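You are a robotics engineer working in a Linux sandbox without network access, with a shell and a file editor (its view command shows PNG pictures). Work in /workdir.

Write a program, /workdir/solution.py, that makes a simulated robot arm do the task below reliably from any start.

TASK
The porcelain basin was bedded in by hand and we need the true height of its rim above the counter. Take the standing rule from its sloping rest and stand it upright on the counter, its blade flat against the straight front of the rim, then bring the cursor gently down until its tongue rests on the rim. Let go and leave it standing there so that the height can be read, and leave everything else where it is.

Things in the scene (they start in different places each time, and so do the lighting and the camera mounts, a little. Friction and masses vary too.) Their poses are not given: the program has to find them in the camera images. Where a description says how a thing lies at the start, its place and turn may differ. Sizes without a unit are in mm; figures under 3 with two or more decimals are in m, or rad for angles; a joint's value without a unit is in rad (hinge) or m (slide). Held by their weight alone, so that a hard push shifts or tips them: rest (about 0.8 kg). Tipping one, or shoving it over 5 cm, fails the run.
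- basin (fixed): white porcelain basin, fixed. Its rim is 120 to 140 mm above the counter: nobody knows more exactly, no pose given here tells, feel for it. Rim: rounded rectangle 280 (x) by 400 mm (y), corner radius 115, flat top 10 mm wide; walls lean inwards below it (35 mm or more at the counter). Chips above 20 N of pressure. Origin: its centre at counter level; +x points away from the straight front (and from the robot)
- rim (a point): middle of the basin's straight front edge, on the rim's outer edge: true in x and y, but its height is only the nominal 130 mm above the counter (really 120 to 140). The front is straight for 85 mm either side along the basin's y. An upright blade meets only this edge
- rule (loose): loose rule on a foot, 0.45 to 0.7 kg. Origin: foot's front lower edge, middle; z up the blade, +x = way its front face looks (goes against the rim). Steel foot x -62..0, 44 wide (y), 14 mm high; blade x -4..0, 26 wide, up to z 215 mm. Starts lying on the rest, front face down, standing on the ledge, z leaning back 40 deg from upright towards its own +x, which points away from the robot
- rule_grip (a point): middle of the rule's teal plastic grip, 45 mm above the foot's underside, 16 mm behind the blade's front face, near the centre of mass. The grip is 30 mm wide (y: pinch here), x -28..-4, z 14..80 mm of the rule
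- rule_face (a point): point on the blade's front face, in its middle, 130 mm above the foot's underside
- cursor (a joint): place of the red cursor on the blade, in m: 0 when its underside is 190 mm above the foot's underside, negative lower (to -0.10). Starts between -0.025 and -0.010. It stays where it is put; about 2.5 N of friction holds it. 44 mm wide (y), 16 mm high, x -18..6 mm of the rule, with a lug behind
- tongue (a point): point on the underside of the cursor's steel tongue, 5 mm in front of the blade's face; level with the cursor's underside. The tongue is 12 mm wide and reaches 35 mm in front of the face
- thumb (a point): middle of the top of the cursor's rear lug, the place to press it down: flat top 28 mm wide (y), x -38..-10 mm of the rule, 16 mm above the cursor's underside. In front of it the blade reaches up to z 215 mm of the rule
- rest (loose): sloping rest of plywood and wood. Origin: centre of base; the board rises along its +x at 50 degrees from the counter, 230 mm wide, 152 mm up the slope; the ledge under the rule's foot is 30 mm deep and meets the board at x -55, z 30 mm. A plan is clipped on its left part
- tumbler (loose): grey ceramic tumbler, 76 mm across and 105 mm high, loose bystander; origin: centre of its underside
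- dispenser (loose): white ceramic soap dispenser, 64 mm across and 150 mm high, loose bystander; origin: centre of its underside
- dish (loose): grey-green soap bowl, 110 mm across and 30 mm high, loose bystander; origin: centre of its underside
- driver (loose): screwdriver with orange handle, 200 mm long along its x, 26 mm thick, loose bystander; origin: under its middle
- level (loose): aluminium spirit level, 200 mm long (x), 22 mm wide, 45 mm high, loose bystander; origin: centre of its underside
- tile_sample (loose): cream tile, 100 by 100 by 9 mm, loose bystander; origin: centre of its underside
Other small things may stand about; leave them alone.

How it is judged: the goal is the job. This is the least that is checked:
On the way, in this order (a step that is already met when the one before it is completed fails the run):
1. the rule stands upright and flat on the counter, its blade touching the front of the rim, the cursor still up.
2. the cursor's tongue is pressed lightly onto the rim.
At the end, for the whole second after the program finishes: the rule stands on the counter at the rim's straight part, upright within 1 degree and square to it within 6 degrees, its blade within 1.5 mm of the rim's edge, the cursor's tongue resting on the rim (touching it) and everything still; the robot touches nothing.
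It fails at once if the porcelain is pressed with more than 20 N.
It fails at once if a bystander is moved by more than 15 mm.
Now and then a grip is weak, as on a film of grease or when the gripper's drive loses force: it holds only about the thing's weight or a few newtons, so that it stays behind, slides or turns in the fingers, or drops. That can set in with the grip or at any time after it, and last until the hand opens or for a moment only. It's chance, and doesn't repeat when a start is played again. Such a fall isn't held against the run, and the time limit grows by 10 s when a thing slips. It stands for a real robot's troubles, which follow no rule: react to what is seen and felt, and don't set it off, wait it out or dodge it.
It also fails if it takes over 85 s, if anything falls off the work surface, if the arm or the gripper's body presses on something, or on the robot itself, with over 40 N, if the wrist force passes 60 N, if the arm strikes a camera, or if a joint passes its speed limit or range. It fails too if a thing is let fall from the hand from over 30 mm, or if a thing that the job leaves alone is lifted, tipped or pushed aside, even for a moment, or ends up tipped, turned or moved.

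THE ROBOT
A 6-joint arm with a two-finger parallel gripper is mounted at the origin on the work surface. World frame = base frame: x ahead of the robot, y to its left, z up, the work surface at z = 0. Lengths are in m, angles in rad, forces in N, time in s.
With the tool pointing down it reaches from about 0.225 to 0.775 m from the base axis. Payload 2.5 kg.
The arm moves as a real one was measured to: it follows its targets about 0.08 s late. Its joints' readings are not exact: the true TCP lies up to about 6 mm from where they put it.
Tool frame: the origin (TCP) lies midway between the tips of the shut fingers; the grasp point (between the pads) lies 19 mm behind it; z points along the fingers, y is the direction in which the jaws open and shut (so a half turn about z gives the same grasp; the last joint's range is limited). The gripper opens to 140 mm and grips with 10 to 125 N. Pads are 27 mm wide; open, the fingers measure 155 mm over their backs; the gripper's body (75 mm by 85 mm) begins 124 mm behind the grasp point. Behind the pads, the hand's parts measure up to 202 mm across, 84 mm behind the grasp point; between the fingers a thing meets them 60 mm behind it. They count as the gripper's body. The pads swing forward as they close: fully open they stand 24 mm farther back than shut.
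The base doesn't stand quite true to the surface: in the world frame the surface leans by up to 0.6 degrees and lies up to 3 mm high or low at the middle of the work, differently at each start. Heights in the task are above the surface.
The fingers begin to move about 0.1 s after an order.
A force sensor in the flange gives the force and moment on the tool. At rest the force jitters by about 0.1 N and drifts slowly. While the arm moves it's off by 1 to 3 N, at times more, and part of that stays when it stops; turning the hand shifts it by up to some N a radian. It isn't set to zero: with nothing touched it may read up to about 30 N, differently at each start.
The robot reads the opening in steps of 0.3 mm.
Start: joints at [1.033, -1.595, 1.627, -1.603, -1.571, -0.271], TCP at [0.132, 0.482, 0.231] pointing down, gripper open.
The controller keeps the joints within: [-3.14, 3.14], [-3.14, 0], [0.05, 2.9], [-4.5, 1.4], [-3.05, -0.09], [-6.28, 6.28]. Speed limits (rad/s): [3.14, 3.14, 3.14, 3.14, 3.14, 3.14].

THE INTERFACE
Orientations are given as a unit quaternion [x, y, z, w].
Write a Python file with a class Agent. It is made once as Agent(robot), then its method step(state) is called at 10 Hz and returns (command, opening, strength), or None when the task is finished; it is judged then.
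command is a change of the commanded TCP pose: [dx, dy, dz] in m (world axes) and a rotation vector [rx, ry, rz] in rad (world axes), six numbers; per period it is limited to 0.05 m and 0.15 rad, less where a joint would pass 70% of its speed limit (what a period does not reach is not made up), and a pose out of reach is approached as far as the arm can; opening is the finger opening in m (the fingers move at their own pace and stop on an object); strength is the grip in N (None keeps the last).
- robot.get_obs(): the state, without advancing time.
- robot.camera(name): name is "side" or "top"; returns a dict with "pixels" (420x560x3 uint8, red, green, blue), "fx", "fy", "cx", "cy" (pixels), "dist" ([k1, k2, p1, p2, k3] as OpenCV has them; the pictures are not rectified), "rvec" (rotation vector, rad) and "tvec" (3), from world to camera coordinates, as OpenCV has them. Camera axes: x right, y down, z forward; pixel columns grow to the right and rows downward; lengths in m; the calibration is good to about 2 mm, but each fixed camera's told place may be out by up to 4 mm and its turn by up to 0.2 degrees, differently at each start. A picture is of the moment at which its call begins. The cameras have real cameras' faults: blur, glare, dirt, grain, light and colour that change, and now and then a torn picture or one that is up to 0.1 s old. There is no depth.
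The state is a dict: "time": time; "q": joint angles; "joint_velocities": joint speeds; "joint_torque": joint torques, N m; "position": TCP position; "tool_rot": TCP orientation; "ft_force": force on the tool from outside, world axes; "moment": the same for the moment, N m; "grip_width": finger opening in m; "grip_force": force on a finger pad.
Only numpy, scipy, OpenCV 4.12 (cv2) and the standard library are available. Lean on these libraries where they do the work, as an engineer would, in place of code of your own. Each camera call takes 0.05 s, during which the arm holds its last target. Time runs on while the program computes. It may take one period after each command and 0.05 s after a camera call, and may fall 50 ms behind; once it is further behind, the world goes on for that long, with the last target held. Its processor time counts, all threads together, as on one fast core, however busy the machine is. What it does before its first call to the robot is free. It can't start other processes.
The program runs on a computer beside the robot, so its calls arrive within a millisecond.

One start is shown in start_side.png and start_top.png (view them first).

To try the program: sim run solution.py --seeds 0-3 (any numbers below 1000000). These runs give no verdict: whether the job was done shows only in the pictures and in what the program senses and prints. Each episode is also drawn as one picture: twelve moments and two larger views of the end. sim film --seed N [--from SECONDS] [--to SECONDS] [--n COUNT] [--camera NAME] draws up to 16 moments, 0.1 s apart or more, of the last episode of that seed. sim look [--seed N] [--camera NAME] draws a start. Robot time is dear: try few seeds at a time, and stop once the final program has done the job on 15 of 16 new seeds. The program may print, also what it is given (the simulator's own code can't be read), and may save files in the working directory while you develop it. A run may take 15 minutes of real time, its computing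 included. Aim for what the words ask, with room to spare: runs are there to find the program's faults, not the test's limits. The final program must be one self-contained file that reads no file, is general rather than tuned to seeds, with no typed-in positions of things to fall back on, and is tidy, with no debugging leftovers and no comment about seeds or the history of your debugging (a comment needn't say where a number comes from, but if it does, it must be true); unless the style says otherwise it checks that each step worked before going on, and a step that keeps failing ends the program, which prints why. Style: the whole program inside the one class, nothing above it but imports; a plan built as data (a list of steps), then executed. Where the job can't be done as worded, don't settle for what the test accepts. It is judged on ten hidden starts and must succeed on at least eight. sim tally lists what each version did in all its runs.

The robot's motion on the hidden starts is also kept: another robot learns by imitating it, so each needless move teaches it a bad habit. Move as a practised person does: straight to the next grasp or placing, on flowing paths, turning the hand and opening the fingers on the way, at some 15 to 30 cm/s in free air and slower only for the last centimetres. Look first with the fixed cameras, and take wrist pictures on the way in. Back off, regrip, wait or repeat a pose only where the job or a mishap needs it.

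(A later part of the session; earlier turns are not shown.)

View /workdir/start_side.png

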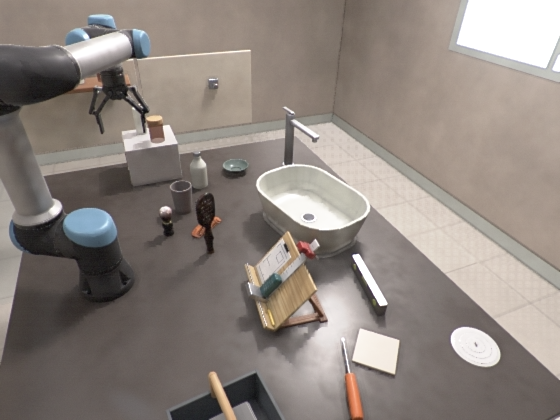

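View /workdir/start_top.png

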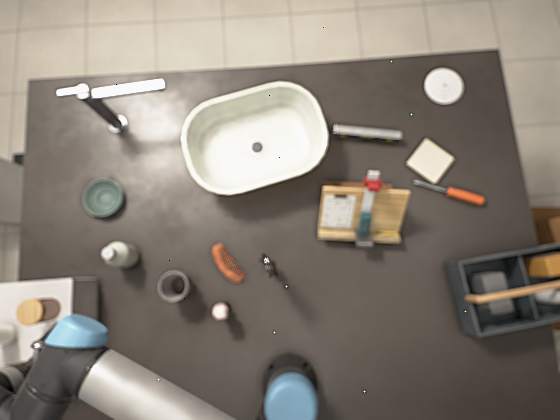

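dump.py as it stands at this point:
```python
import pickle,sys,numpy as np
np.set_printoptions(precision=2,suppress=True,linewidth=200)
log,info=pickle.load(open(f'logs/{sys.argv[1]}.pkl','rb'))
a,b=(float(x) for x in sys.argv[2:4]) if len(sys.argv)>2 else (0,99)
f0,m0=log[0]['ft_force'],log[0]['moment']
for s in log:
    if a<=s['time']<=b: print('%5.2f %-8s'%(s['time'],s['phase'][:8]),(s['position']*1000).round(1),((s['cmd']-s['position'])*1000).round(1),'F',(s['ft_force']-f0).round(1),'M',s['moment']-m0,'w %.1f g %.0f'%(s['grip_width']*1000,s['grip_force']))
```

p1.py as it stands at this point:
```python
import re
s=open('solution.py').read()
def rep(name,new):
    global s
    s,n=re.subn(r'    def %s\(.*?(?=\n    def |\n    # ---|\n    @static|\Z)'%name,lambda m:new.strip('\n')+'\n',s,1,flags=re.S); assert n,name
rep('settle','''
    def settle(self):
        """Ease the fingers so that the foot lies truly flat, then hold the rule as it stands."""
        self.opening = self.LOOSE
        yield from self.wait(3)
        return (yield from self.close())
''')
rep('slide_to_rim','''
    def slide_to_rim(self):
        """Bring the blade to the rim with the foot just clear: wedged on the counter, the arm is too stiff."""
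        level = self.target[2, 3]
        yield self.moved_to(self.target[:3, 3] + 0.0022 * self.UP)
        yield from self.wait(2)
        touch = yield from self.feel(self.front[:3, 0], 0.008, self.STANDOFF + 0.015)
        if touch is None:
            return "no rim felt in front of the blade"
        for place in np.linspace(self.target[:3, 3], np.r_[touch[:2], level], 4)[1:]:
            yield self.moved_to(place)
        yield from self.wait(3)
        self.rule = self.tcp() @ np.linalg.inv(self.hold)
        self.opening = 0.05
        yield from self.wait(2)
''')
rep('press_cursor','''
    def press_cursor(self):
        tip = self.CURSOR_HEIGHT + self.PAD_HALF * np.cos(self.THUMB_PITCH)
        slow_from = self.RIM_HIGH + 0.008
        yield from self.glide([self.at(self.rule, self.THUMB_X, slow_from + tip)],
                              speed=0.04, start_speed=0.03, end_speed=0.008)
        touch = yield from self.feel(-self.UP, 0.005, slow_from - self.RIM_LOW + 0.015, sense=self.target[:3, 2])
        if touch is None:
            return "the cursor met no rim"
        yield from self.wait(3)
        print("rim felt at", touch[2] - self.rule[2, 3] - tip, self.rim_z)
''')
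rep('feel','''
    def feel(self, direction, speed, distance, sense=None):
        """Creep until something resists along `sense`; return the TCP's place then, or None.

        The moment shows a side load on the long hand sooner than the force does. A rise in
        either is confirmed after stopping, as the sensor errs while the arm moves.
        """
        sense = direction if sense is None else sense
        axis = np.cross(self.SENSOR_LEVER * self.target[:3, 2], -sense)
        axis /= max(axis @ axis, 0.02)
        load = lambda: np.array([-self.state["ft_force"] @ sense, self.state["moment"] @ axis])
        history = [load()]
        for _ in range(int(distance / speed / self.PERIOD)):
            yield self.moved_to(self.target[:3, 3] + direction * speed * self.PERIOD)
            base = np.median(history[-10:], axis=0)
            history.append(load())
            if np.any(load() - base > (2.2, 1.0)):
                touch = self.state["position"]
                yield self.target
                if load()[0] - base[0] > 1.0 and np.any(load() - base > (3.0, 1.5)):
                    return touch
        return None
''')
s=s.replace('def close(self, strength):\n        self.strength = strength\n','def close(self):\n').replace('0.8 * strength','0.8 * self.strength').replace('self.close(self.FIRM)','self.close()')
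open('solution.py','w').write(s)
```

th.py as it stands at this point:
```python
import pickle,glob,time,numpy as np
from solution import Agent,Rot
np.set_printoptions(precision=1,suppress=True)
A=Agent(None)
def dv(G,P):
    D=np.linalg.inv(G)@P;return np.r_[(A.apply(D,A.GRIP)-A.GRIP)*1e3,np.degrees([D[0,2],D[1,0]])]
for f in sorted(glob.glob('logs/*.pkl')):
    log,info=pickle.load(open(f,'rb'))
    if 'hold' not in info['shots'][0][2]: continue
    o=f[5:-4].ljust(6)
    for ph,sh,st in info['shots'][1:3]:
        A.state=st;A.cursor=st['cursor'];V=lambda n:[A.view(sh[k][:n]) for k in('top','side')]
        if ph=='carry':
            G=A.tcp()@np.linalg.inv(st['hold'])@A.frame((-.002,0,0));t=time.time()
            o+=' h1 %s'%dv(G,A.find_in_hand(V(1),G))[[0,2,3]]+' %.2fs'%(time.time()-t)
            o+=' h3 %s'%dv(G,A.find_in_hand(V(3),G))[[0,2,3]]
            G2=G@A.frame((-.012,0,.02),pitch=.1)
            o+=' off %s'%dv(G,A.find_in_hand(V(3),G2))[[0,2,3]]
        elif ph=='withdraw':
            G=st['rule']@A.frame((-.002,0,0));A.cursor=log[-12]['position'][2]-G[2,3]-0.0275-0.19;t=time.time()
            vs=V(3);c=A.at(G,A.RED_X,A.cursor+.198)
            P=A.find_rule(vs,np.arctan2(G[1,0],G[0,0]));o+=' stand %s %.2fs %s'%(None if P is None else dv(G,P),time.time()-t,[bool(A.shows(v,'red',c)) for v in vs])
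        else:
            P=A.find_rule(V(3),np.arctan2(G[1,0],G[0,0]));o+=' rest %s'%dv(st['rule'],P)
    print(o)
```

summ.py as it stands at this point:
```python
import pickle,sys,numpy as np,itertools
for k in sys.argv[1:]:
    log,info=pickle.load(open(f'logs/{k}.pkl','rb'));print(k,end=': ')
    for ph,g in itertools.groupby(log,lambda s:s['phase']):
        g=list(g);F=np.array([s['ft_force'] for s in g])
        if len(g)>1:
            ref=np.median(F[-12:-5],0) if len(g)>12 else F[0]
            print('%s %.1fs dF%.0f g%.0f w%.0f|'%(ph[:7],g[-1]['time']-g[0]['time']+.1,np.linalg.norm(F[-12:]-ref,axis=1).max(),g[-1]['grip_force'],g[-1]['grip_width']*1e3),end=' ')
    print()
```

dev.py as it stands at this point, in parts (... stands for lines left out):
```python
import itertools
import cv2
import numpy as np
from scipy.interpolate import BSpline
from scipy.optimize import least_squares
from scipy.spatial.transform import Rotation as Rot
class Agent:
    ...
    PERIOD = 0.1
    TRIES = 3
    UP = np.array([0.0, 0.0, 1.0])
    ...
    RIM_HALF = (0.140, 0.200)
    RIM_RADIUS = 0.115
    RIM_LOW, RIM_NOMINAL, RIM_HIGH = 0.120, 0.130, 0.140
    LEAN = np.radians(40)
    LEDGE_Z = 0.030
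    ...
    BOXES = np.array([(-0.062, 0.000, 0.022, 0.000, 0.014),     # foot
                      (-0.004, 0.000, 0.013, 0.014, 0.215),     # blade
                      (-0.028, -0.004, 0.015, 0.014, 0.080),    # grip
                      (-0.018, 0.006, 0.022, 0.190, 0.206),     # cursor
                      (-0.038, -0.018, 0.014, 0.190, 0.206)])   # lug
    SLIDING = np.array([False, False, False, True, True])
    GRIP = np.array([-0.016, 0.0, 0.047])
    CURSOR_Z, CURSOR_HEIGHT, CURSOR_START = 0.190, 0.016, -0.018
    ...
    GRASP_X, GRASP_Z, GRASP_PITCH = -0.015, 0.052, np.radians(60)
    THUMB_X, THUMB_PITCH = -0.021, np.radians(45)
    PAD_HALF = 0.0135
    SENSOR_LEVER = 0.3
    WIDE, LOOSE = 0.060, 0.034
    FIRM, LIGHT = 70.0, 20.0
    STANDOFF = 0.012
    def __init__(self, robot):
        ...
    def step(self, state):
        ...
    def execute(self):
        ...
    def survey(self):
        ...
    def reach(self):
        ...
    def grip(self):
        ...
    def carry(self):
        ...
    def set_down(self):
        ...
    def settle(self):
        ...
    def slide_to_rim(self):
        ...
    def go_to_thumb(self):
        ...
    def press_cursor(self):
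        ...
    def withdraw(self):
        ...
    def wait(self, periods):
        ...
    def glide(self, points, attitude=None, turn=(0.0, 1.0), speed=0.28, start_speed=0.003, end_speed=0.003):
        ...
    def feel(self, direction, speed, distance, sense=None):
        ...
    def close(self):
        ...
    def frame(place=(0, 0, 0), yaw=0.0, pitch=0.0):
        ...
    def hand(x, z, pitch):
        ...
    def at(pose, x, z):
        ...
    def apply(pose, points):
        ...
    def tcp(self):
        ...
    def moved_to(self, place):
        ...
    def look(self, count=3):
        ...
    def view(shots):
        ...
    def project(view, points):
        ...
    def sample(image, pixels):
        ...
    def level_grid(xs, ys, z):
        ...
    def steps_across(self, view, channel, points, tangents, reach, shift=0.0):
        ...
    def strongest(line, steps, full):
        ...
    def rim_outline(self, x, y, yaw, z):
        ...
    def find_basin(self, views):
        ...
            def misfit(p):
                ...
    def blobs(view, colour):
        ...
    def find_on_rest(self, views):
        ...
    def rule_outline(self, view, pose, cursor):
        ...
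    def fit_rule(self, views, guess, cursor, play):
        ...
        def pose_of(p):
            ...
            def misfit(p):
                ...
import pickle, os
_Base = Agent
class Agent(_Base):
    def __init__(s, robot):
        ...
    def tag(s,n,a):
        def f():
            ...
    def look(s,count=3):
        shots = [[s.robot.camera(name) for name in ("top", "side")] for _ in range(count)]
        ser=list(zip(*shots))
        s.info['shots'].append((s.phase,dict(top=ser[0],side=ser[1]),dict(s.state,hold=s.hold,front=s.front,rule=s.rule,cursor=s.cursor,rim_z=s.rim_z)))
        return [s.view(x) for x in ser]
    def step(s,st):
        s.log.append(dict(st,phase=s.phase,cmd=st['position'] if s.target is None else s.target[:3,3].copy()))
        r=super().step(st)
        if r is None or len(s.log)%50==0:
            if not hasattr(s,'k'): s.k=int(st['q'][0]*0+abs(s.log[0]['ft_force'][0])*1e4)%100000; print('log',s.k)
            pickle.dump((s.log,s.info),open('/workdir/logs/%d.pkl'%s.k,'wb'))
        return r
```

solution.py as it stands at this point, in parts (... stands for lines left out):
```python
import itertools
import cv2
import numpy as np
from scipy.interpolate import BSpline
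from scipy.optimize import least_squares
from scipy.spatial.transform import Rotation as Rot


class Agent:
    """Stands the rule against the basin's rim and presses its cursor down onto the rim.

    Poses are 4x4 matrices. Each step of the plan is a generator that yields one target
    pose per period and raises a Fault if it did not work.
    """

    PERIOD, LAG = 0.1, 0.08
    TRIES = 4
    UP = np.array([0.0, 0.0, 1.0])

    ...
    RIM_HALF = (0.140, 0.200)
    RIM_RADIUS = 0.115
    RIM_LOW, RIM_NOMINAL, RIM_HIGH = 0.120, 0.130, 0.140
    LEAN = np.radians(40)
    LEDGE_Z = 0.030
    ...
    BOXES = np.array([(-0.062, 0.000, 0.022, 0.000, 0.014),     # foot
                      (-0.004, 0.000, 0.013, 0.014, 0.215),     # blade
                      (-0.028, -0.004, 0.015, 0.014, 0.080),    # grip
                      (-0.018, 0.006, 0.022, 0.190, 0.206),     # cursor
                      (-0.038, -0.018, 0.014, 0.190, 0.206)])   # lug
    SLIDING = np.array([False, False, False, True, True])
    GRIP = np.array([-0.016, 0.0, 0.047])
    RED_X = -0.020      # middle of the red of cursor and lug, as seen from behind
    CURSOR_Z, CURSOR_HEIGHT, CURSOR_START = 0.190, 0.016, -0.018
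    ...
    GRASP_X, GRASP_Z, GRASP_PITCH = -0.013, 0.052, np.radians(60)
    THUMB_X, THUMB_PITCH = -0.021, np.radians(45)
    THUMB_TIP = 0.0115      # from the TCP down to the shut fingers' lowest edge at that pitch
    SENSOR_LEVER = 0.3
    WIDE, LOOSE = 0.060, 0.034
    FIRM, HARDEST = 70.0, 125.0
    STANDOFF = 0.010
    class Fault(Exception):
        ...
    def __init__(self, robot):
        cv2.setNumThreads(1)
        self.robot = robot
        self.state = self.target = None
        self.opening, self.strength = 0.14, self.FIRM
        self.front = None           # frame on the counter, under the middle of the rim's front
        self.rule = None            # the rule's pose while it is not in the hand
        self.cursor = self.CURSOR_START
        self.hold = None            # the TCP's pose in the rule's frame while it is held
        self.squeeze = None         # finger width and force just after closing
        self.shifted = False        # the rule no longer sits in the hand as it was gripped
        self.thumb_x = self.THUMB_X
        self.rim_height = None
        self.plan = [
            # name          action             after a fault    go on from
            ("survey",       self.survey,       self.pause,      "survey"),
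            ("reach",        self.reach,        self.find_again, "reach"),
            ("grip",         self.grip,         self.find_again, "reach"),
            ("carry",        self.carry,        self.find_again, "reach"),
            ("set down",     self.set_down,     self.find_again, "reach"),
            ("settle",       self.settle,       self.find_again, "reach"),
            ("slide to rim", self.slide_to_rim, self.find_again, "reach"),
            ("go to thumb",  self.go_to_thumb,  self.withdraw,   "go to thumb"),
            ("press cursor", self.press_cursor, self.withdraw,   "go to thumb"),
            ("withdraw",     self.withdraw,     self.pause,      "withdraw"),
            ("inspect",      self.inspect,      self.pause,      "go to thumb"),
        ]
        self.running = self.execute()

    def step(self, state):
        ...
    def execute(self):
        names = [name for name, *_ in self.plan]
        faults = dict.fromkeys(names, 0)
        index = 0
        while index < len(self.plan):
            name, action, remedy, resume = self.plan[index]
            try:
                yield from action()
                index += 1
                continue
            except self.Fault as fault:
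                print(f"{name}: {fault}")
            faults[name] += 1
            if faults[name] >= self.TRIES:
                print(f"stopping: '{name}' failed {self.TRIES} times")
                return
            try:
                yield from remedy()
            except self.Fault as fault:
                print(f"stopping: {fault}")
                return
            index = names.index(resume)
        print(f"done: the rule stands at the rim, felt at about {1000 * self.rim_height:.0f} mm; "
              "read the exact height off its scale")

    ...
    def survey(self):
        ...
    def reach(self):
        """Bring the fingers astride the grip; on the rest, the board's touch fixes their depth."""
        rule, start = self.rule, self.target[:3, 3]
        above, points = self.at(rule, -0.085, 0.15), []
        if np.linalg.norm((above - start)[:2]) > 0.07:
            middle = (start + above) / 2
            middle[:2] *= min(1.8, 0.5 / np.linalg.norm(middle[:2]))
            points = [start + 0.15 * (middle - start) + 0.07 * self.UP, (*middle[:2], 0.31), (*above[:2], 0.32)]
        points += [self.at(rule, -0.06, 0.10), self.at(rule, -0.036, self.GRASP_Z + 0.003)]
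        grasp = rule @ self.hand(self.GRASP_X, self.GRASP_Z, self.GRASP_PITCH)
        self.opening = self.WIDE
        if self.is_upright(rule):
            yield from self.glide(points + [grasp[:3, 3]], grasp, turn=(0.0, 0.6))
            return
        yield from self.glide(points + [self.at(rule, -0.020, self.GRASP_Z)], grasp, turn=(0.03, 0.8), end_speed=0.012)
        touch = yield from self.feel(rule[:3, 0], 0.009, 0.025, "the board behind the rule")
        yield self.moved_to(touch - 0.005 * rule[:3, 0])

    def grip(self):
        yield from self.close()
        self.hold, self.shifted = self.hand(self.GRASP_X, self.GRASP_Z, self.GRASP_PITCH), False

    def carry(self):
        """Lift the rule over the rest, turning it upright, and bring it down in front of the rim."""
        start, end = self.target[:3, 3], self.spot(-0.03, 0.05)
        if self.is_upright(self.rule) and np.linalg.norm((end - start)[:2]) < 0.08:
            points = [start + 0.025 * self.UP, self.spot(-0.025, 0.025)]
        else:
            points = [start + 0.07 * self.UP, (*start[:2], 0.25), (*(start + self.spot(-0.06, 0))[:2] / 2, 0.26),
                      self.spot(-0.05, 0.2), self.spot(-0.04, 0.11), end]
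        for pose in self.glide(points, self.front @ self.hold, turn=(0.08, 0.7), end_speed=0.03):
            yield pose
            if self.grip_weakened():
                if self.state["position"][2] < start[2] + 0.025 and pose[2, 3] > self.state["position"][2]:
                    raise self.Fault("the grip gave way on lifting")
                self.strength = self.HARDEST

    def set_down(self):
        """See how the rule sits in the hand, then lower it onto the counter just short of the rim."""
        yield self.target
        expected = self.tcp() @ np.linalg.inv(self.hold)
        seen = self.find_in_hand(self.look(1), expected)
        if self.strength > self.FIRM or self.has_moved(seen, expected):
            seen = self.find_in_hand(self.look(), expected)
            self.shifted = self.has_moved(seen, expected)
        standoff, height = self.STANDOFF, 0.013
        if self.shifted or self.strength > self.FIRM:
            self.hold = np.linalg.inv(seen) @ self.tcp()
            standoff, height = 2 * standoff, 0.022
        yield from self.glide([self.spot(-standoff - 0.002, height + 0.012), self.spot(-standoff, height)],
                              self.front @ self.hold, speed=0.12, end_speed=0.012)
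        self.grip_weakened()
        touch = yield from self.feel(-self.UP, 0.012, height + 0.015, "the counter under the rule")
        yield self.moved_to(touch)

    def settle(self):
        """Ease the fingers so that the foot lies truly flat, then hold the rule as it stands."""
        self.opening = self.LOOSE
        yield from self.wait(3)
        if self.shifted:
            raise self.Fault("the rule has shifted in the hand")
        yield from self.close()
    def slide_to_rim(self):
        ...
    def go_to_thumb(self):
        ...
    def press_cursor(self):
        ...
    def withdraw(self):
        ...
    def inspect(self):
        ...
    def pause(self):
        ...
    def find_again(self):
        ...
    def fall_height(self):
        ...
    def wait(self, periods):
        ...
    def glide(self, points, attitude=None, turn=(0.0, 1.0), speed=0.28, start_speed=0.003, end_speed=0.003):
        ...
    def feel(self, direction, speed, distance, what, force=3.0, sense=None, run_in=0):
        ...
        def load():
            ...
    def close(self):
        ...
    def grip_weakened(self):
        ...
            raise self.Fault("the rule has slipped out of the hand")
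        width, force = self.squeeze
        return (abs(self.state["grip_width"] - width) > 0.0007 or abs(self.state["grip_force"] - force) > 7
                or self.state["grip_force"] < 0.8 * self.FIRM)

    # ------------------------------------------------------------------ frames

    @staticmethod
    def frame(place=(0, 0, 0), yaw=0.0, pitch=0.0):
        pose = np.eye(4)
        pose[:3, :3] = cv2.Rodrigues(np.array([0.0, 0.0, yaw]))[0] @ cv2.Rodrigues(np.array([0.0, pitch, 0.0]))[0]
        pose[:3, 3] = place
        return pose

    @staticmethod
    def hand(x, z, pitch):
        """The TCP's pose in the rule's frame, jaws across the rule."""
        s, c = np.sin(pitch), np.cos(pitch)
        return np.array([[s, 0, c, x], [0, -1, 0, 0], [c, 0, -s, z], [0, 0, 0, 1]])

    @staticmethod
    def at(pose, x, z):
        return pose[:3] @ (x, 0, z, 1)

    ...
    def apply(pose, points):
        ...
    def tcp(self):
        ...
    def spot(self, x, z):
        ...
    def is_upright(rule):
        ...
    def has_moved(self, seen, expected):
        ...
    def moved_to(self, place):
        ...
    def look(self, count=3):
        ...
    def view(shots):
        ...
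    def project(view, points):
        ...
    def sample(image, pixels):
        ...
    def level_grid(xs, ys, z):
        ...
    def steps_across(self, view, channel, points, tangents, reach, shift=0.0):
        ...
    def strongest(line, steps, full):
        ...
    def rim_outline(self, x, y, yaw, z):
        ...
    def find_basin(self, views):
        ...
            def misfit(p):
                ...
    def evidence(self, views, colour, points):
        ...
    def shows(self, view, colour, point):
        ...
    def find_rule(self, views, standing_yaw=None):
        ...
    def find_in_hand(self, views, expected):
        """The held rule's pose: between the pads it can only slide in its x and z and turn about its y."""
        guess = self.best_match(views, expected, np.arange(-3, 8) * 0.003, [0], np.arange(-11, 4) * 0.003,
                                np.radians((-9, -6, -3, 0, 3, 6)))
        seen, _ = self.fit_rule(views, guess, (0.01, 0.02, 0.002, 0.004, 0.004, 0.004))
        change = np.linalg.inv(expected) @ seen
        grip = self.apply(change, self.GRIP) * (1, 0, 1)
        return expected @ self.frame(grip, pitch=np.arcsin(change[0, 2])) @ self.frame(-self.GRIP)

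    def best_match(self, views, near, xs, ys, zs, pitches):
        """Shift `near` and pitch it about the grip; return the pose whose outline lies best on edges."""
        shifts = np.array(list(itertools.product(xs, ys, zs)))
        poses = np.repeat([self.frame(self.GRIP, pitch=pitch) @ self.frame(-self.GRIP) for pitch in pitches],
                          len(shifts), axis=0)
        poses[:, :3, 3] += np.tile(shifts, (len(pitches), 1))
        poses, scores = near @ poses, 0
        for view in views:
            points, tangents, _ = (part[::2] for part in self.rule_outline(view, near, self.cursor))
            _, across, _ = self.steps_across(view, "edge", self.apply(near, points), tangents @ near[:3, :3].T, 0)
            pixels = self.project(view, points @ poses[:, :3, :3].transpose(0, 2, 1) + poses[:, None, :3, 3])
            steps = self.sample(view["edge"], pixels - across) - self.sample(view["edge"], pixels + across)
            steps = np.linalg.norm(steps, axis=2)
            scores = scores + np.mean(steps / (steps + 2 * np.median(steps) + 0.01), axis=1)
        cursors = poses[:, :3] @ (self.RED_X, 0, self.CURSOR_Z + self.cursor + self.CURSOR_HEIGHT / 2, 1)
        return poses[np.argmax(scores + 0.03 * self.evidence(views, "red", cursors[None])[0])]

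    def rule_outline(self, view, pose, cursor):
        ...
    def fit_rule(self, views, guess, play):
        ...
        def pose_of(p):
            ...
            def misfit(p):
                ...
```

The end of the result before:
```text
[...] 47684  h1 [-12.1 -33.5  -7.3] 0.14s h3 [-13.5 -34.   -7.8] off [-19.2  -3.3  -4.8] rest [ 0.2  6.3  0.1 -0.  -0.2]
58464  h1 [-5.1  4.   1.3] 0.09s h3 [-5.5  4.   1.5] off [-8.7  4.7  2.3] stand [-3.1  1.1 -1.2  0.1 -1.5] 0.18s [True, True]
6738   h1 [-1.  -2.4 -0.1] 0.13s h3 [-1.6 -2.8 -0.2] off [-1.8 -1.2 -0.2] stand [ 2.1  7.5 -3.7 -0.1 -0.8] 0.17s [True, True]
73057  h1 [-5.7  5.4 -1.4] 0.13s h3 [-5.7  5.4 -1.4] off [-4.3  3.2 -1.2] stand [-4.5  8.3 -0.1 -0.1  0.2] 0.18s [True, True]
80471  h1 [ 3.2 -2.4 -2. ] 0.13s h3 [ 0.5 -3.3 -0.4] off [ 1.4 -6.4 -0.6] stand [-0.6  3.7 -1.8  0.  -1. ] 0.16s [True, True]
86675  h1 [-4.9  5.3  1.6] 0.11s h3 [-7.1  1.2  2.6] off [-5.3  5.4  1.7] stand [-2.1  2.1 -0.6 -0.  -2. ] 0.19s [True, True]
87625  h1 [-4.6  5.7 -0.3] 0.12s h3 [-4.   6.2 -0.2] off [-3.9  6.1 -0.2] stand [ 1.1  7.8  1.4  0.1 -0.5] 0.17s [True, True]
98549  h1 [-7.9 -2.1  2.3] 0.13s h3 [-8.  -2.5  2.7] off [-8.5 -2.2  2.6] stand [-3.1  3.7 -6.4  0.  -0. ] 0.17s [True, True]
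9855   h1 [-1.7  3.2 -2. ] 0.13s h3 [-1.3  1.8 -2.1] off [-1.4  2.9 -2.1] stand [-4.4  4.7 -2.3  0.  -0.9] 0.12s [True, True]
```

```bash
cd /workdir; cat > p4.py <<'E'
import re
s=open('solution.py').read()
def rep(name,new):
    global s
    s,n=re.subn(r'    def %s\(.*?(?=\n    def |\n    # ---|\n    @static|\Z)'%name,lambda m:new.strip('\n')+'\n',s,count=1,flags=re.S); assert n,name
def sub(a,b):
    global s
    assert a in s,a
    s=s.replace(a,b)
rep('grip','''
    def grip(self):
        yield from self.close()
        self.hold, self.shifted = self.hand(self.GRASP_X, self.GRASP_Z, self.GRASP_PITCH), False
        place = np.linalg.inv(self.front) @ self.rule
        if place[0, 0] > np.cos(np.radians(6)) and place[0, 3] > -0.06 and abs(place[1, 3]) < 0.05:
            # It already stands before the rim: only square it up.
            yield from self.glide([self.target[:3, 3]], self.front @ self.hold)
            return "slide to rim"
        return None
''')
sub('''            # It already stands before the rim: only square it up.
            yield from self.glide([self.target[:3, 3]], self.front @ self.hold)
''','')
sub("np.cos(np.radians(6))","np.cos(np.radians(3))")
rep('carry','''
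    def carry(self):
        """Lift the rule over the rest, turning it upright, and bring it down in front of the rim."""
        start = self.target[:3, 3]
        points = [start + 0.07 * self.UP, (*start[:2], 0.25), (*(start + self.spot(-0.06, 0))[:2] / 2, 0.26),
                  self.spot(-0.05, 0.2), self.spot(-0.045, 0.11), self.spot(-0.035, 0.05)]
        for pose in self.glide(points, self.front @ self.hold, turn=(0.08, 0.7), end_speed=0.03):
            yield pose
            if self.grip_weakened():
                if np.linalg.norm(self.state["position"] - start) < 0.025:
                    raise self.Fault("the grip gave way on lifting")
                self.strength = self.HARDEST
''')
rep('set_down','''
    def set_down(self):
        """See how the rule sits in the hand, then lower it onto the counter just short of the rim."""
        yield self.target
        expected = self.tcp() @ np.linalg.inv(self.hold)
        standoff, height = self.STANDOFF, 0.014
        stirred = self.grip_weakened() or self.strength > self.FIRM
        if stirred or self.has_shifted(*self.find_in_hand(self.look(1), expected)):
            shift, pitch = self.find_in_hand(self.look(), expected)
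            self.shifted = self.has_shifted(shift, pitch)
            if stirred or self.shifted:
                self.hold = self.frame(-shift) @ self.hold
                standoff += 0.01 + 0.1 * abs(pitch) + max(0, -shift[0])
                height += 0.006 + 0.05 * abs(pitch)
        yield from self.glide([self.spot(-standoff - 0.002, height + 0.01), self.spot(-standoff, height)],
                              self.front @ self.hold, speed=0.12, end_speed=0.013)
        self.shifted |= self.grip_weakened() and not stirred
        touch = yield from self.feel(-self.UP, 0.013, height + 0.02, "the counter under the rule")
        yield self.moved_to(touch)
''')
rep('has_moved','''
    @staticmethod
    def has_shifted(shift, pitch):
        return np.linalg.norm(shift) > 0.009 or abs(pitch) > np.radians(4)
''')
sub('''"""The held rule's pose: between the pads it can only slide in its x and z and turn about its y."""''','''"""How far the held rule has slid (in its x and z) and pitched between the pads."""''')
sub('''        grip = self.apply(change, self.GRIP) * (1, 0, 1)
        return expected @ self.frame(grip, pitch=np.arcsin(change[0, 2])) @ self.frame(-self.GRIP)
''','''        return (self.apply(change, self.GRIP) - self.GRIP) * (1, 0, 1), np.arcsin(change[0, 2])
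''')
sub('''        return poses[np.argmax(scores + 0.03 * self.evidence(views, "red", cursors[None])[0])]''','''        strayed = np.linalg.norm(poses[:, :3, 3] - near[:3, 3], axis=1)
        return poses[np.argmax(scores + 0.03 * self.evidence(views, "red", cursors[None])[0] - strayed)]''')
sub('''                yield from action()
                index += 1
''','''                skip_to = yield from action()
                index = names.index(skip_to) if skip_to else index + 1
''')
sub("pose per period and raises a Fault if it did not work.","pose per period, raises a Fault if it did not work, and may name a step to skip to.")
sub('''        self.opening = self.WIDE
        if self.is_upright(rule):
''','''        self.opening = self.WIDE
        if self.is_upright(rule):
            self.opening += 0.01
''')
open('solution.py','w').write(s)
E
python3 p4.py; cat > th.py <<'E'
import pickle,glob,time,numpy as np
from solution import Agent,Rot
np.set_printoptions(precision=1,suppress=True)
A=Agent(None)
for f in sorted(glob.glob('logs/*.pkl')):
    log,info=pickle.load(open(f,'rb'))
    if 'hold' not in info['shots'][0][2]: continue
    ph,sh,st=info['shots'][1];A.state=st;A.cursor=st['cursor'];V=lambda n:[A.view(sh[k][:n]) for k in('top','side')]
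    G=A.tcp()@np.linalg.inv(st['hold'])@A.frame((-.002,0,0))
    print(f,*[np.r_[a[[0,2]]*1e3,np.degrees(b)] for a,b in (A.find_in_hand(V(1),G),A.find_in_hand(V(3),G),A.find_in_hand(V(3),G@A.frame((-.012,0,.02))))])
E
python3 th.py; mkdir old; mv logs/* old; sed -i 's/,rim_z=s.rim_z//; s/len(s.log)%50==0/len(s.log)%10==0/' wrap.txt
cat > summ.py <<'E'
import pickle,sys,numpy as np,itertools
for k in sys.argv[1:]:
    log,info=pickle.load(open(f'logs/{k}.pkl','rb'));print(k,end=': ')
    for ph,g in itertools.groupby(log,lambda s:s['phase']):
        g=list(g);F=np.array([s['ft_force'] for s in g]);T=g[-1]['time']-g[0]['time']+.1
        if ph in('reach','set down','slide to rim','press cursor') and len(g)>14:
            e={'reach':0,'set down':0,'slide to rim':2,'press cursor':0}[ph];n=len(g)-e
            F=F[:n];ref=np.median(F[-14:-7],0);d=F[-8:]-ref
            print('%s %.1fs pk %.0f/%.0f end %.1f/%.1f|'%(ph[:5],T,np.hypot(*d[:,:2].T).max(),d[:,2].max(),np.hypot(*d[-1,:2]),d[-1,2]),end=' ')
        elif ph not in('','survey','grip','settle','withdraw','inspect'): print('%s %.1f|'%(ph[:5],T),end=' ')
    print(len(info['shots']))
E
cat > go.sh <<'E'
cat solution.py wrap.txt $2 > dev.py; sim run dev.py --seeds $1 | grep -v -e drawn -e printed: | sed 's/(forces.*limit)//' | tee out.txt; python3 summ.py $(awk '/ log /{print $2}' out.txt)
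E
sh go.sh 17-24
```

```text
logs/2356.pkl [-1.2  1.9 -0.3] [-1.3  1.7  0. ] [ 10.6 -17.1   0.1]
logs/24163.pkl [ 0.4 -2.7  0.8] [ 0.4 -2.5  1. ] [ 12.2 -21.2   0.9]
logs/32696.pkl [-6.3 -0.2  0.3] [-4.5 -0.   0.1] [  7.4 -19.1   0.1]
logs/36782.pkl [ 2.6 -2.7 -1.3] [ 2.9 -2.8 -1.3] [ 14.7 -21.6  -1.4]
logs/37161.pkl [-2.9  0.9  1. ] [-1.9  1.7  0.8] [  9.9 -19.3   0.8]
logs/4326.pkl [ 2.5 -5.  -1.5] [ 2.9 -5.  -1.4] [  4.3 -23.2   2.1]
logs/45578.pkl [-2.1 -0.9  1. ] [-2.3 -0.9  1. ] [  9.7 -21.5   1. ]
logs/47684.pkl [-12.1 -33.5  -7.3] [-13.5 -34.   -7.9] [-11.9   3.6  -8.8]
logs/58464.pkl [-5.1  4.   1.3] [-5.5  4.   1.5] [  5.4 -14.5   1.6]
logs/6738.pkl [-1.  -2.4 -0.1] [-1.6 -2.8 -0.2] [ 10.3 -21.7  -0.1]
logs/73057.pkl [-5.7  5.4 -1.4] [-3.5  4.6 -0.2] [  8.1 -16.2  -0.7]
logs/80471.pkl [ 3.2 -2.4 -2. ] [ 0.5 -3.3 -0.4] [ 12.5 -22.1  -0.5]
logs/86675.pkl [-4.9  5.3  1.6] [-5.3  6.   1.9] [  6.5 -15.7   1.8]
logs/87625.pkl [-4.6  5.7 -0.3] [-4.   6.2 -0.2] [  7.7 -12.5  -0.1]
logs/98549.pkl [-7.9 -2.1  2.3] [-8.  -2.5  2.7] [  3.9 -23.1   2.7]
logs/9855.pkl [-1.6  1.6 -2. ] [-1.3  1.8 -2.1] [ 10.7 -17.3  -2.1]
seed 17: ran (29.12 s, 0.12 s of it while the program computed)
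  peaks : {'wrist_N': 13.13, 'joint_speed': 0.3}
    log 20700
    done: the rule stands at the rim, felt at about 127 mm; read the exact height off its scale
seed 18: ran (38.7 s, 0.2 s of it while the program computed)
  peaks : {'wrist_N': 14.48, 'joint_speed': 0.31}
    log 94503
    carry: the grip gave way on lifting
    putting down: did not feel support under the rule
    settle: the rule has shifted in the hand
    done: the rule stands at the rim, felt at about 136 mm; read the exact height off its scale
seed 19: ran (26.93 s, 0.13 s of it while the program computed)
  peaks : {'wrist_N': 13.27, 'joint_speed': 0.28}
    log 73309
    done: the rule stands at the rim, felt at about 125 mm; read the exact height off its scale
seed 20: ran (27.3 s, 0.2 s of it while the program computed)
  peaks : {'wrist_N': 13.29, 'joint_speed': 0.3}
    log 88899
    done: the rule stands at the rim, felt at about 129 mm; read the exact height off its scale
seed 21: ran (23.61 s, 0.11 s of it while the program computed)
  peaks : {'wrist_N': 14.88, 'joint_speed': 0.28}
    log 11735
    done: the rule stands at the rim, felt at about 129 mm; read the exact height off its scale
seed 22: ran (25.57 s, 0.17 s of it while the program computed)
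  peaks : {'wrist_N': 13.6, 'joint_speed': 0.33}
    log 72042
    done: the rule stands at the rim, felt at about 138 mm; read the exact height off its scale
seed 23: ran (25.92 s, 0.22 s of it while the program computed)
  peaks : {'wrist_N': 10.97, 'joint_speed': 0.28}
    log 29307
    done: the rule stands at the rim, felt at about 137 mm; read the exact height off its scale
seed 24: ran (26.62 s, 0.22 s of it while the program computed)
  peaks : {'wrist_N': 14.81, 'joint_speed': 0.29}
    log 30045
    done: the rule stands at the rim, felt at about 133 mm; read the exact height off its scale
8 run
20700: reach 6.3s pk 4/6 end 0.7/-0.3| carry 3.0| set d 2.1s pk 1/10 end 0.7/5.3| slide 6.5s pk 3/3 end 0.6/0.3| go to 1.6| press 5.6s pk 3/6 end 2.0/4.8| 3
94503: reach 6.3s pk 4/8 end 1.1/-0.4| carry 5.0| reach 2.6s pk 6/7 end 0.8/-0.6| carry 3.1| set d 2.3s pk 3/9 end 1.2/3.8| reach 1.3| slide 5.3s pk 5/4 end 0.6/0.9| go to 1.6| press 4.1s pk 4/7 end 2.6/5.9| 6
73309: reach 6.0s pk 4/6 end 0.7/-0.0| carry 3.2| set d 2.0s pk 2/8 end 0.6/5.1| slide 4.2s pk 4/2 end 1.4/0.5| go to 1.6| press 5.9s pk 3/5 end 0.7/2.7| 3
88899: reach 6.0s pk 5/8 end 0.8/-0.6| carry 3.2| set d 2.2s pk 3/11 end 0.4/5.0| slide 4.9s pk 7/4 end 5.1/3.2| go to 1.6| press 5.3s pk 4/6 end 1.7/3.9| 3
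11735: reach 5.2s pk 5/6 end 0.6/-1.0| carry 3.0| set d 2.1s pk 3/7 end 0.3/4.3| slide 2.4s pk 6/4 end 2.4/1.5| go to 1.6| press 5.3s pk 4/5 end 3.2/4.4| 3
72042: reach 5.9s pk 5/7 end 0.4/0.4| carry 3.0| set d 2.1s pk 1/5 end 0.5/3.3| slide 5.0s pk 6/5 end 2.1/1.3| go to 1.6| press 3.9s pk 3/6 end 2.6/5.7| 3
29307: reach 6.1s pk 4/6 end 1.8/0.0| carry 3.4| set d 2.3s pk 1/8 end 0.9/3.5| slide 4.4s pk 3/3 end 0.5/0.6| go to 1.6| press 4.0s pk 3/5 end 2.5/4.4| 3
30045: reach 6.1s pk 4/6 end 1.4/0.1| carry 3.1| set d 2.1s pk 1/7 end 1.0/4.1| slide 5.0s pk 7/6 end 3.2/2.3| go to 1.6| press 4.6s pk 3/4 end 2.0/3.8| 3
```

```bash
cd /workdir; python3 dump.py 94503 6.8 11 | cut -c1-140; python3 dump.py 20700 17.6 19.9; python3 dump.py 73309 23 24.4; python3 dump.py 29307 16.3 18; ls -t pics | head -9
python3 - <<'E'
import pickle,numpy as np
from solution import Agent
A=Agent(None)
log,info=pickle.load(open('logs/94503.pkl','rb'))
for ph,sh,st in info['shots']:
    if ph=='set down':
        A.state=st;A.cursor=st['cursor'];print(A.cursor,A.find_in_hand([A.view(sh[k]) for k in('top','side')],A.tcp()@np.linalg.inv(st['hold'])))
for f in '20700 94503 73309 88899 11735 72042 29307 30045'.split():
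    log,info=pickle.load(open(f'logs/{f}.pkl','rb'));st=info['shots'][-1][2]
    print(f,(np.linalg.inv(st['front'])@st['rule'])[:3,3].round(4))
E
```

```text
 6.80 reach    [ 421.4 -311.4   76.7] [-2.5  1.   2.2] F [ 2.6  1.5 -0.3] M [-0.06 -0.45  0.01] w 60.0 g 0
 6.90 grip     [ 419.1 -310.6   78.8] [-0.3  0.1  0.2] F [ 2.2  0.9 -0.1] M [-0.03 -0.34  0.01] w 60.0 g 0
 7.00 grip     [ 418.8 -310.5   79. ] [-0.  0. -0.] F [ 2.5  0.9 -0. ] M [-0.03 -0.38  0.  ] w 48.1 g 0
 7.10 grip     [ 418.8 -310.6   79.1] [ 0.   0.2 -0.1] F [3.  0.8 0.1] M [ 0.   -0.39 -0.01] w 36.1 g 0
 7.20 grip     [ 418.9 -311.    79.7] [-0.1  0.6 -0.7] F [ 1.   0.2 11. ] M [-0.02  0.67  0.3 ] w 27.2 g 69
 7.30 grip     [ 418.9 -311.    79.7] [-0.1  0.5 -0.7] F [ 1.1  0.2 10.1] M [-0.05  0.63  0.3 ] w 27.2 g 69
 7.40 carry    [ 418.8 -310.5   80.2] [-0.   0.1  2.1] F [ 2.5  0.4 -3.6] M [-0.23 -0.57  0.12] w 28.1 g 52
 7.50 carry    [ 418.8 -310.5   82. ] [0.  0.  0.3] F [ 2.9  0.7 -1.3] M [-0.09 -0.42  0.07] w 29.2 g 16
 7.60 carry    [ 418.8 -310.5   82.2] [-0.   0.1  0. ] F [ 3.1  0.3 -2.1] M [-0.25 -0.54  0.08] w 29.5 g 16
 7.70 carry    [ 418.8 -310.5   82. ] [-0.   0.1 -0.9] F [2.5 0.8 1.1] M [ 0.02 -0.32  0.07] w 29.5 g 16
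 7.80 carry    [ 418.8 -310.5   81.5] [-0.   0.   0.5] F [ 3.4 -0.  -1.5] M [-0.27 -0.56  0.1 ] w 29.5 g 16
 7.90 carry    [ 418.8 -310.5   81.6] [-0.   0.1 -0.8] F [2.7 0.8 1.7] M [ 0.06 -0.25  0.07] w 29.5 g 16
 8.00 carry    [ 418.8 -310.5   81.3] [-0.   0.1  0.5] F [ 2.8 -0.3 -1.3] M [-0.27 -0.56  0.1 ] w 29.5 g 16
 8.10 carry    [ 418.8 -310.5   81.3] [-0.   0.1 -0.8] F [2.1 1.  2.1] M [ 0.06 -0.24  0.09] w 29.5 g 16
 8.20 carry    [ 418.8 -310.5   81. ] [-0.   0.   0.5] F [ 2.6  0.6 -1. ] M [-0.28 -0.55  0.11] w 29.5 g 16
 8.30 carry    [ 418.8 -310.5   81.1] [ 0.   0.1 -0.8] F [2.2 1.1 2. ] M [ 0.06 -0.24  0.07] w 29.5 g 16
 8.40 carry    [ 418.8 -310.5   80.8] [-0.   0.   0.5] F [ 3.1 -0.  -0.9] M [-0.27 -0.56  0.1 ] w 29.5 g 16
 8.50 carry    [ 418.8 -310.5   80.9] [-0.   0.1 -0.8] F [3.  1.  2.1] M [ 0.07 -0.24  0.06] w 29.5 g 16
 8.60 carry    [ 418.8 -310.5   80.6] [-0.   0.   0.5] F [ 3.2  0.  -0.5] M [-0.25 -0.55  0.09] w 29.5 g 16
 8.70 carry    [ 418.8 -310.5   80.6] [-0.   0.1 -0.8] F [2.3 0.9 2.2] M [ 0.07 -0.24  0.07] w 29.5 g 16
 8.80 carry    [ 418.8 -310.5   80.3] [-0.   0.   0.5] F [ 3.5 -0.1 -1.1] M [-0.26 -0.55  0.1 ] w 29.5 g 16
 8.90 carry    [ 418.8 -310.5   80.4] [-0.   0.1 -0.8] F [2.9 0.6 2. ] M [ 0.06 -0.24  0.07] w 29.5 g 16
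 9.00 carry    [ 418.8 -310.5   80.1] [-0.   0.1  0.5] F [ 3.3 -0.7 -1.1] M [-0.27 -0.55  0.11] w 29.5 g 16
 9.10 carry    [ 418.8 -310.5   80.2] [ 0.   0.1 -0.8] F [2.6 0.2 1.7] M [ 0.06 -0.24  0.07] w 29.5 g 16
 9.20 carry    [ 418.9 -310.5   79.4] [-0.1  0.1 -0.4] F [3.2 0.1 1.7] M [-0.   -0.32  0.07] w 29.5 g 16
 9.30 carry    [ 418.9 -310.5   79. ] [-0.   0.1 -0.4] F [3.1 0.8 2.4] M [ 0.02 -0.31  0.08] w 29.5 g 16
 9.40 carry    [ 418.8 -310.5   78.8] [-0.   0.1  0.1] F [2.9 0.2 1. ] M [-0.11 -0.44  0.1 ] w 29.5 g 16
 9.50 carry    [ 418.9 -310.5   78.8] [-0.   0.1 -0.3] F [2.8 0.2 2.4] M [ 0.02 -0.3   0.09] w 29.5 g 16
 9.60 carry    [ 418.9 -310.5   78.7] [-0.1  0.1  0.1] F [ 2.9 -0.3  0.9] M [-0.13 -0.47  0.1 ] w 29.5 g 16
 9.70 carry    [ 418.9 -310.5   78.7] [-0.   0.1 -0.3] F [2.8 0.2 2.5] M [ 0.01 -0.29  0.09] w 29.5 g 16
 9.80 carry    [ 418.9 -310.5   78.7] [-0.1  0.1  0.1] F [2.7 0.3 0.7] M [-0.14 -0.47  0.11] w 29.5 g 16
 9.90 carry    [ 418.9 -310.5   78.4] [-0.   0.1 -0.9] F [2.6 0.4 2.6] M [ 0.05 -0.3   0.09] w 29.5 g 16
10.00 carry    [ 418.8 -310.5   78. ] [-0.   0.1  0.5] F [ 3.1 -0.  -0.3] M [-0.24 -0.55  0.12] w 29.5 g 16
10.10 carry    [ 418.8 -310.5   78.1] [-0.   0.1 -0.8] F [2.2 1.1 2.7] M [ 0.07 -0.24  0.09] w 29.5 g 16
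10.20 carry    [ 418.8 -310.5   77.7] [-0.   0.   0.5] F [ 3.1 -0.1 -0.6] M [-0.27 -0.55  0.11] w 29.5 g 16
10.30 carry    [ 418.8 -310.5   77.8] [-0.   0.1 -0.8] F [2.2 1.2 2.2] M [ 0.07 -0.24  0.09] w 29.5 g 16
10.40 carry    [ 418.8 -310.5   77.5] [-0.   0.   0.5] F [ 2.9  0.4 -0.8] M [-0.28 -0.55  0.11] w 29.5 g 16
10.50 carry    [ 418.8 -310.5   77.6] [-0.   0.1 -0.8] F [2.7 1.5 1.9] M [ 0.05 -0.24  0.08] w 29.5 g 16
10.60 carry    [ 418.9 -310.5   76.9] [-0.1  0.1 -0.5] F [2.8 1.4 1.5] M [-0.04 -0.32  0.09] w 29.5 g 16
10.70 carry    [ 418.9 -310.5   76.4] [-0.   0.1 -0.4] F [3.  1.6 1.6] M [-0.03 -0.32  0.08] w 29.5 g 16
10.80 carry    [ 418.9 -310.5   76. ] [-0.   0.1 -0.4] F [2.9 1.7 1.6] M [-0.03 -0.32  0.08] w 29.5 g 16
10.90 carry    [ 418.9 -310.5   75.6] [-0.   0.1 -0.4] F [2.9 1.4 2.2] M [-0.01 -0.32  0.08] w 29.5 g 16
11.00 carry    [ 418.9 -310.5   75.4] [-0.1  0.1 -0.1] F [2.6 1.  1.7] M [-0.02 -0.32  0.1 ] w 29.5 g 16
17.62 slide to [574.  103.4  54.3] [ 0.   0.  -0.4] F [-0.7 -0.3  4.8] M [0.13 0.25 0.18] w 27.2 g 70
17.72 slide to [574.3 103.4  54.3] [ 0.  -0.  -0.4] F [-0.7  0.7  4.7] M [0.13 0.23 0.18] w 27.2 g 70
17.82 slide to [574.6 103.4  54.2] [ 0.  -0.  -0.3] F [-0.  -0.2  4.9] M [0.13 0.25 0.2 ] w 27.2 g 70
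17.92 slide to [574.9 103.4  54.2] [ 0.  -0.  -0.3] F [-0.6  0.1  4.7] M [0.12 0.25 0.19] w 27.2 g 70
18.02 slide to [575.2 103.4  54.3] [ 0.  -0.  -0.4] F [-0.5 -0.2  4.8] M [0.13 0.23 0.19] w 27.2 g 70
18.12 slide to [575.5 103.4  54.3] [ 0.  -0.  -0.4] F [-0.  -0.2  4.8] M [0.13 0.25 0.2 ] w 27.2 g 70
18.22 slide to [575.8 103.4  54.2] [ 0.  -0.  -0.3] F [-0.2 -0.   4.9] M [0.12 0.26 0.21] w 27.2 g 70
18.32 slide to [576.1 103.4  54.2] [ 0.  -0.  -0.3] F [ 0.4 -0.2  4.9] M [0.13 0.26 0.22] w 27.2 g 70
18.42 slide to [576.4 103.3  54.3] [ 0.  -0.  -0.3] F [-0.1 -0.4  4.8] M [0.13 0.25 0.21] w 27.2 g 70
18.52 slide to [576.7 103.3  54.3] [ 0.  -0.  -0.3] F [ 0.1 -0.6  5.5] M [0.11 0.27 0.22] w 27.2 g 70
18.62 slide to [577.  103.3  54.2] [ 0.  -0.  -0.3] F [ 0.1 -0.2  5.3] M [0.11 0.27 0.2 ] w 27.2 g 70
18.72 slide to [577.3 103.3  54.2] [ 0.  -0.  -0.3] F [-3.2 -0.2  7.7] M [0.08 0.71 0.19] w 27.2 g 70
18.82 slide to [577.3 103.3  54.3] [-0.3 -0.  -0.4] F [-2.8 -0.2  7.2] M [0.08 0.69 0.16] w 27.2 g 70
18.92 slide to [577.3 103.3  54.3] [-0.2 -0.  -0.4] F [0.2 0.1 5. ] M [0.1  0.17 0.22] w 27.2 g 70
19.02 slide to [577.3 103.3  54.3] [-0.2 -0.  -0.4] F [ 0.3 -0.1  5.1] M [0.1  0.18 0.22] w 27.2 g 70
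19.12 slide to [577.3 103.3  54.3] [-0.2 -0.  -0.4] F [0.4 0.1 5.2] M [0.1  0.17 0.22] w 27.2 g 70
19.22 slide to [577.3 103.3  54.3] [-0.2 -0.  -0.4] F [ 0.1 -0.1  5.2] M [0.11 0.18 0.22] w 27.2 g 70
19.32 slide to [577.1 103.3  53.9] [-0. -0.  0.] F [ 1.1 -0.2  1.8] M [0.12 0.32 0.2 ] w 48.6 g 0
19.42 go to th [576.5 103.3  54.6] [-1.   0.   1.7] F [ 1.6 -0.6  1.1] M [0.15 0.33 0.23] w 50.0 g 0
19.52 go to th [574.4 103.4  57.8] [-2.6  0.2  4.4] F [ 2.7 -1.   0.8] M [0.15 0.35 0.25] w 50.0 g 0
19.62 go to th [570.  103.6  64.8] [-4.4  0.2  7.6] F [ 3.4 -0.4  1.1] M [0.14 0.36 0.26] w 50.0 g 0
19.72 go to th [563.3 103.9  75.9] [-6.1  0.3 10.6] F [ 3.  -0.4  0.2] M [0.19 0.33 0.26] w 50.0 g 0
19.82 go to th [555.  104.3  90.9] [-7.1  0.4 12.4] F [ 2.3 -0.3  0.9] M [0.18 0.26 0.23] w 50.0 g 0
23.03 press cu [561.  181.5 161. ] [-0.2 -0.1 -0.9] F [0.9 0.5 2.4] M [0.34 0.87 0.34] w -0.0 g 1
23.13 press cu [561.1 181.5 160.5] [-0.2 -0.1 -0.9] F [1.3 0.3 2.4] M [0.34 0.87 0.34] w -0.0 g 1
23.23 press cu [561.1 181.5 159.9] [-0.2 -0.1 -0.9] F [1.1 0.  2.4] M [0.34 0.86 0.34] w -0.0 g 1
23.33 press cu [561.1 181.5 159.3] [-0.2 -0.1 -0.9] F [1.1 0.7 2.4] M [0.34 0.86 0.34] w -0.0 g 1
23.43 press cu [561.  181.5 158.7] [-0.2 -0.1 -0.9] F [1.7 0.7 2.5] M [0.35 0.85 0.35] w -0.0 g 1
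23.53 press cu [561.1 181.5 158.1] [-0.2 -0.1 -0.9] F [1.  0.4 2.2] M [0.35 0.85 0.35] w -0.0 g 1
23.63 press cu [561.1 181.5 157.5] [-0.2 -0.1 -0.9] F [1.4 0.2 2.3] M [0.35 0.85 0.35] w -0.0 g 1
23.73 press cu [561.1 181.5 156.8] [-0.2 -0.1 -0.9] F [1.3 0.2 2.5] M [0.35 0.84 0.34] w -0.0 g 1
23.83 press cu [561.1 181.5 156.4] [-0.3 -0.1 -1. ] F [ 0.7 -0.2  4.2] M [0.35 0.62 0.36] w -0.0 g 2
23.93 press cu [561.2 181.5 156.1] [-0.4 -0.1 -1.4] F [-1.4 -0.3  7.1] M [0.25 0.43 0.28] w -0.0 g 3
24.03 press cu [561.3 181.5 156.1] [-0.5 -0.1 -0.9] F [-1.3 -0.1  7.2] M [0.22 0.35 0.26] w -0.0 g 4
24.13 press cu [561.3 181.5 156.2] [-0.4 -0.1 -1. ] F [0.4 0.  5.2] M [0.27 0.34 0.3 ] w -0.0 g 3
24.23 press cu [561.3 181.5 156.2] [-0.4 -0.1 -1. ] F [0.6 0.2 5.1] M [0.28 0.33 0.31] w -0.0 g 3
24.33 press cu [561.3 181.5 156.2] [-0.4 -0.1 -1. ] F [0.4 0.4 5.1] M [0.29 0.33 0.31] w -0.0 g 3
16.32 slide to [569.  196.1  51.6] [ 0.  -0.  -0.4] F [-4.5 -4.8  4.8] M [-0.17  1.    1.01] w 27.5 g 70
16.42 slide to [569.3 196.1  51.6] [ 0.  -0.  -0.4] F [-4.6 -4.4  5.1] M [-0.15  1.    1.02] w 27.5 g 70
16.52 slide to [569.6 196.1  51.6] [ 0.  -0.  -0.4] F [-4.3 -4.6  5.2] M [-0.15  1.01  1.03] w 27.5 g 70
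16.62 slide to [569.9 196.1  51.6] [ 0.  -0.  -0.4] F [-4.5 -4.2  4.8] M [-0.17  0.99  1.03] w 27.5 g 70
16.72 slide to [570.2 196.1  51.6] [ 0.  -0.  -0.4] F [-4.5 -4.3  4.5] M [-0.17  0.99  1.04] w 27.5 g 70
16.82 slide to [570.5 196.1  51.6] [ 0.  -0.  -0.4] F [-4.  -4.5  4.8] M [-0.16  1.    1.03] w 27.5 g 70
16.92 slide to [570.8 196.1  51.6] [ 0.  -0.  -0.4] F [-4.6 -4.   5. ] M [-0.16  1.    1.03] w 27.5 g 70
17.02 slide to [571.1 196.1  51.6] [ 0.  -0.  -0.4] F [-4.4 -4.1  5. ] M [-0.16  1.    1.03] w 27.5 g 70
17.12 slide to [571.4 196.1  51.6] [ 0.1 -0.  -0.4] F [-7.5 -4.3  7.6] M [-0.23  1.45  0.99] w 27.5 g 70
17.22 slide to [571.4 196.1  51.6] [-0.2 -0.  -0.4] F [-7.3 -4.7  7.1] M [-0.28  1.46  0.97] w 27.5 g 70
17.32 slide to [571.4 196.1  51.6] [-0.2 -0.  -0.4] F [-4.7 -4.3  5.4] M [-0.18  0.98  1.05] w 27.5 g 70
17.42 slide to [571.4 196.1  51.6] [-0.2 -0.  -0.4] F [-4.7 -4.4  5.3] M [-0.2   1.    1.04] w 27.5 g 70
17.52 slide to [571.4 196.1  51.6] [-0.2 -0.  -0.4] F [-4.9 -4.4  5.4] M [-0.21  1.01  1.04] w 27.5 g 70
17.62 slide to [571.4 196.1  51.6] [-0.2 -0.  -0.4] F [-4.9 -4.1  5.4] M [-0.21  1.01  1.03] w 27.5 g 70
17.72 slide to [571.2 196.   51.2] [-0.  0. -0.] F [-2.7 -4.5  1.1] M [0.01 0.99 1.06] w 48.6 g 0
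17.82 go to th [570.6 196.   51.8] [-0.9  0.1  1.7] F [-2.8 -4.2  1.6] M [0.01 1.   1.06] w 50.0 g 0
17.92 go to th [568.5 196.   55.1] [-2.5  0.1  4.5] F [-1.5 -4.8  0. ] M [-0.01  1.01  1.05] w 50.0 g 0
film_41_24.png
film_41_23.png
film_41_22.png
film_41_21.png
film_41_20.png
film_41_19.png
film_41_18.png
film_41_17.png
z.png
-0.022258124555548167 (array([-0.00486598,  0.        ,  0.00914987]), np.float64(0.02026908306416107))
-0.022258124555548167 (array([-0.00449765,  0.        ,  0.00856041]), np.float64(0.018789467646347962))
20700 [0.0077 0.0001 0.0023]
94503 [0.0019 0.008  0.0012]
73309 [0.0007 0.     0.0035]
88899 [ 0.003  -0.0001  0.0014]
11735 [-0.0051 -0.0001  0.0016]
72042 [ 0.0028 -0.0001  0.0018]
29307 [ 0.0013 -0.     -0.0004]
30045 [0.0029 0.     0.002 ]
```

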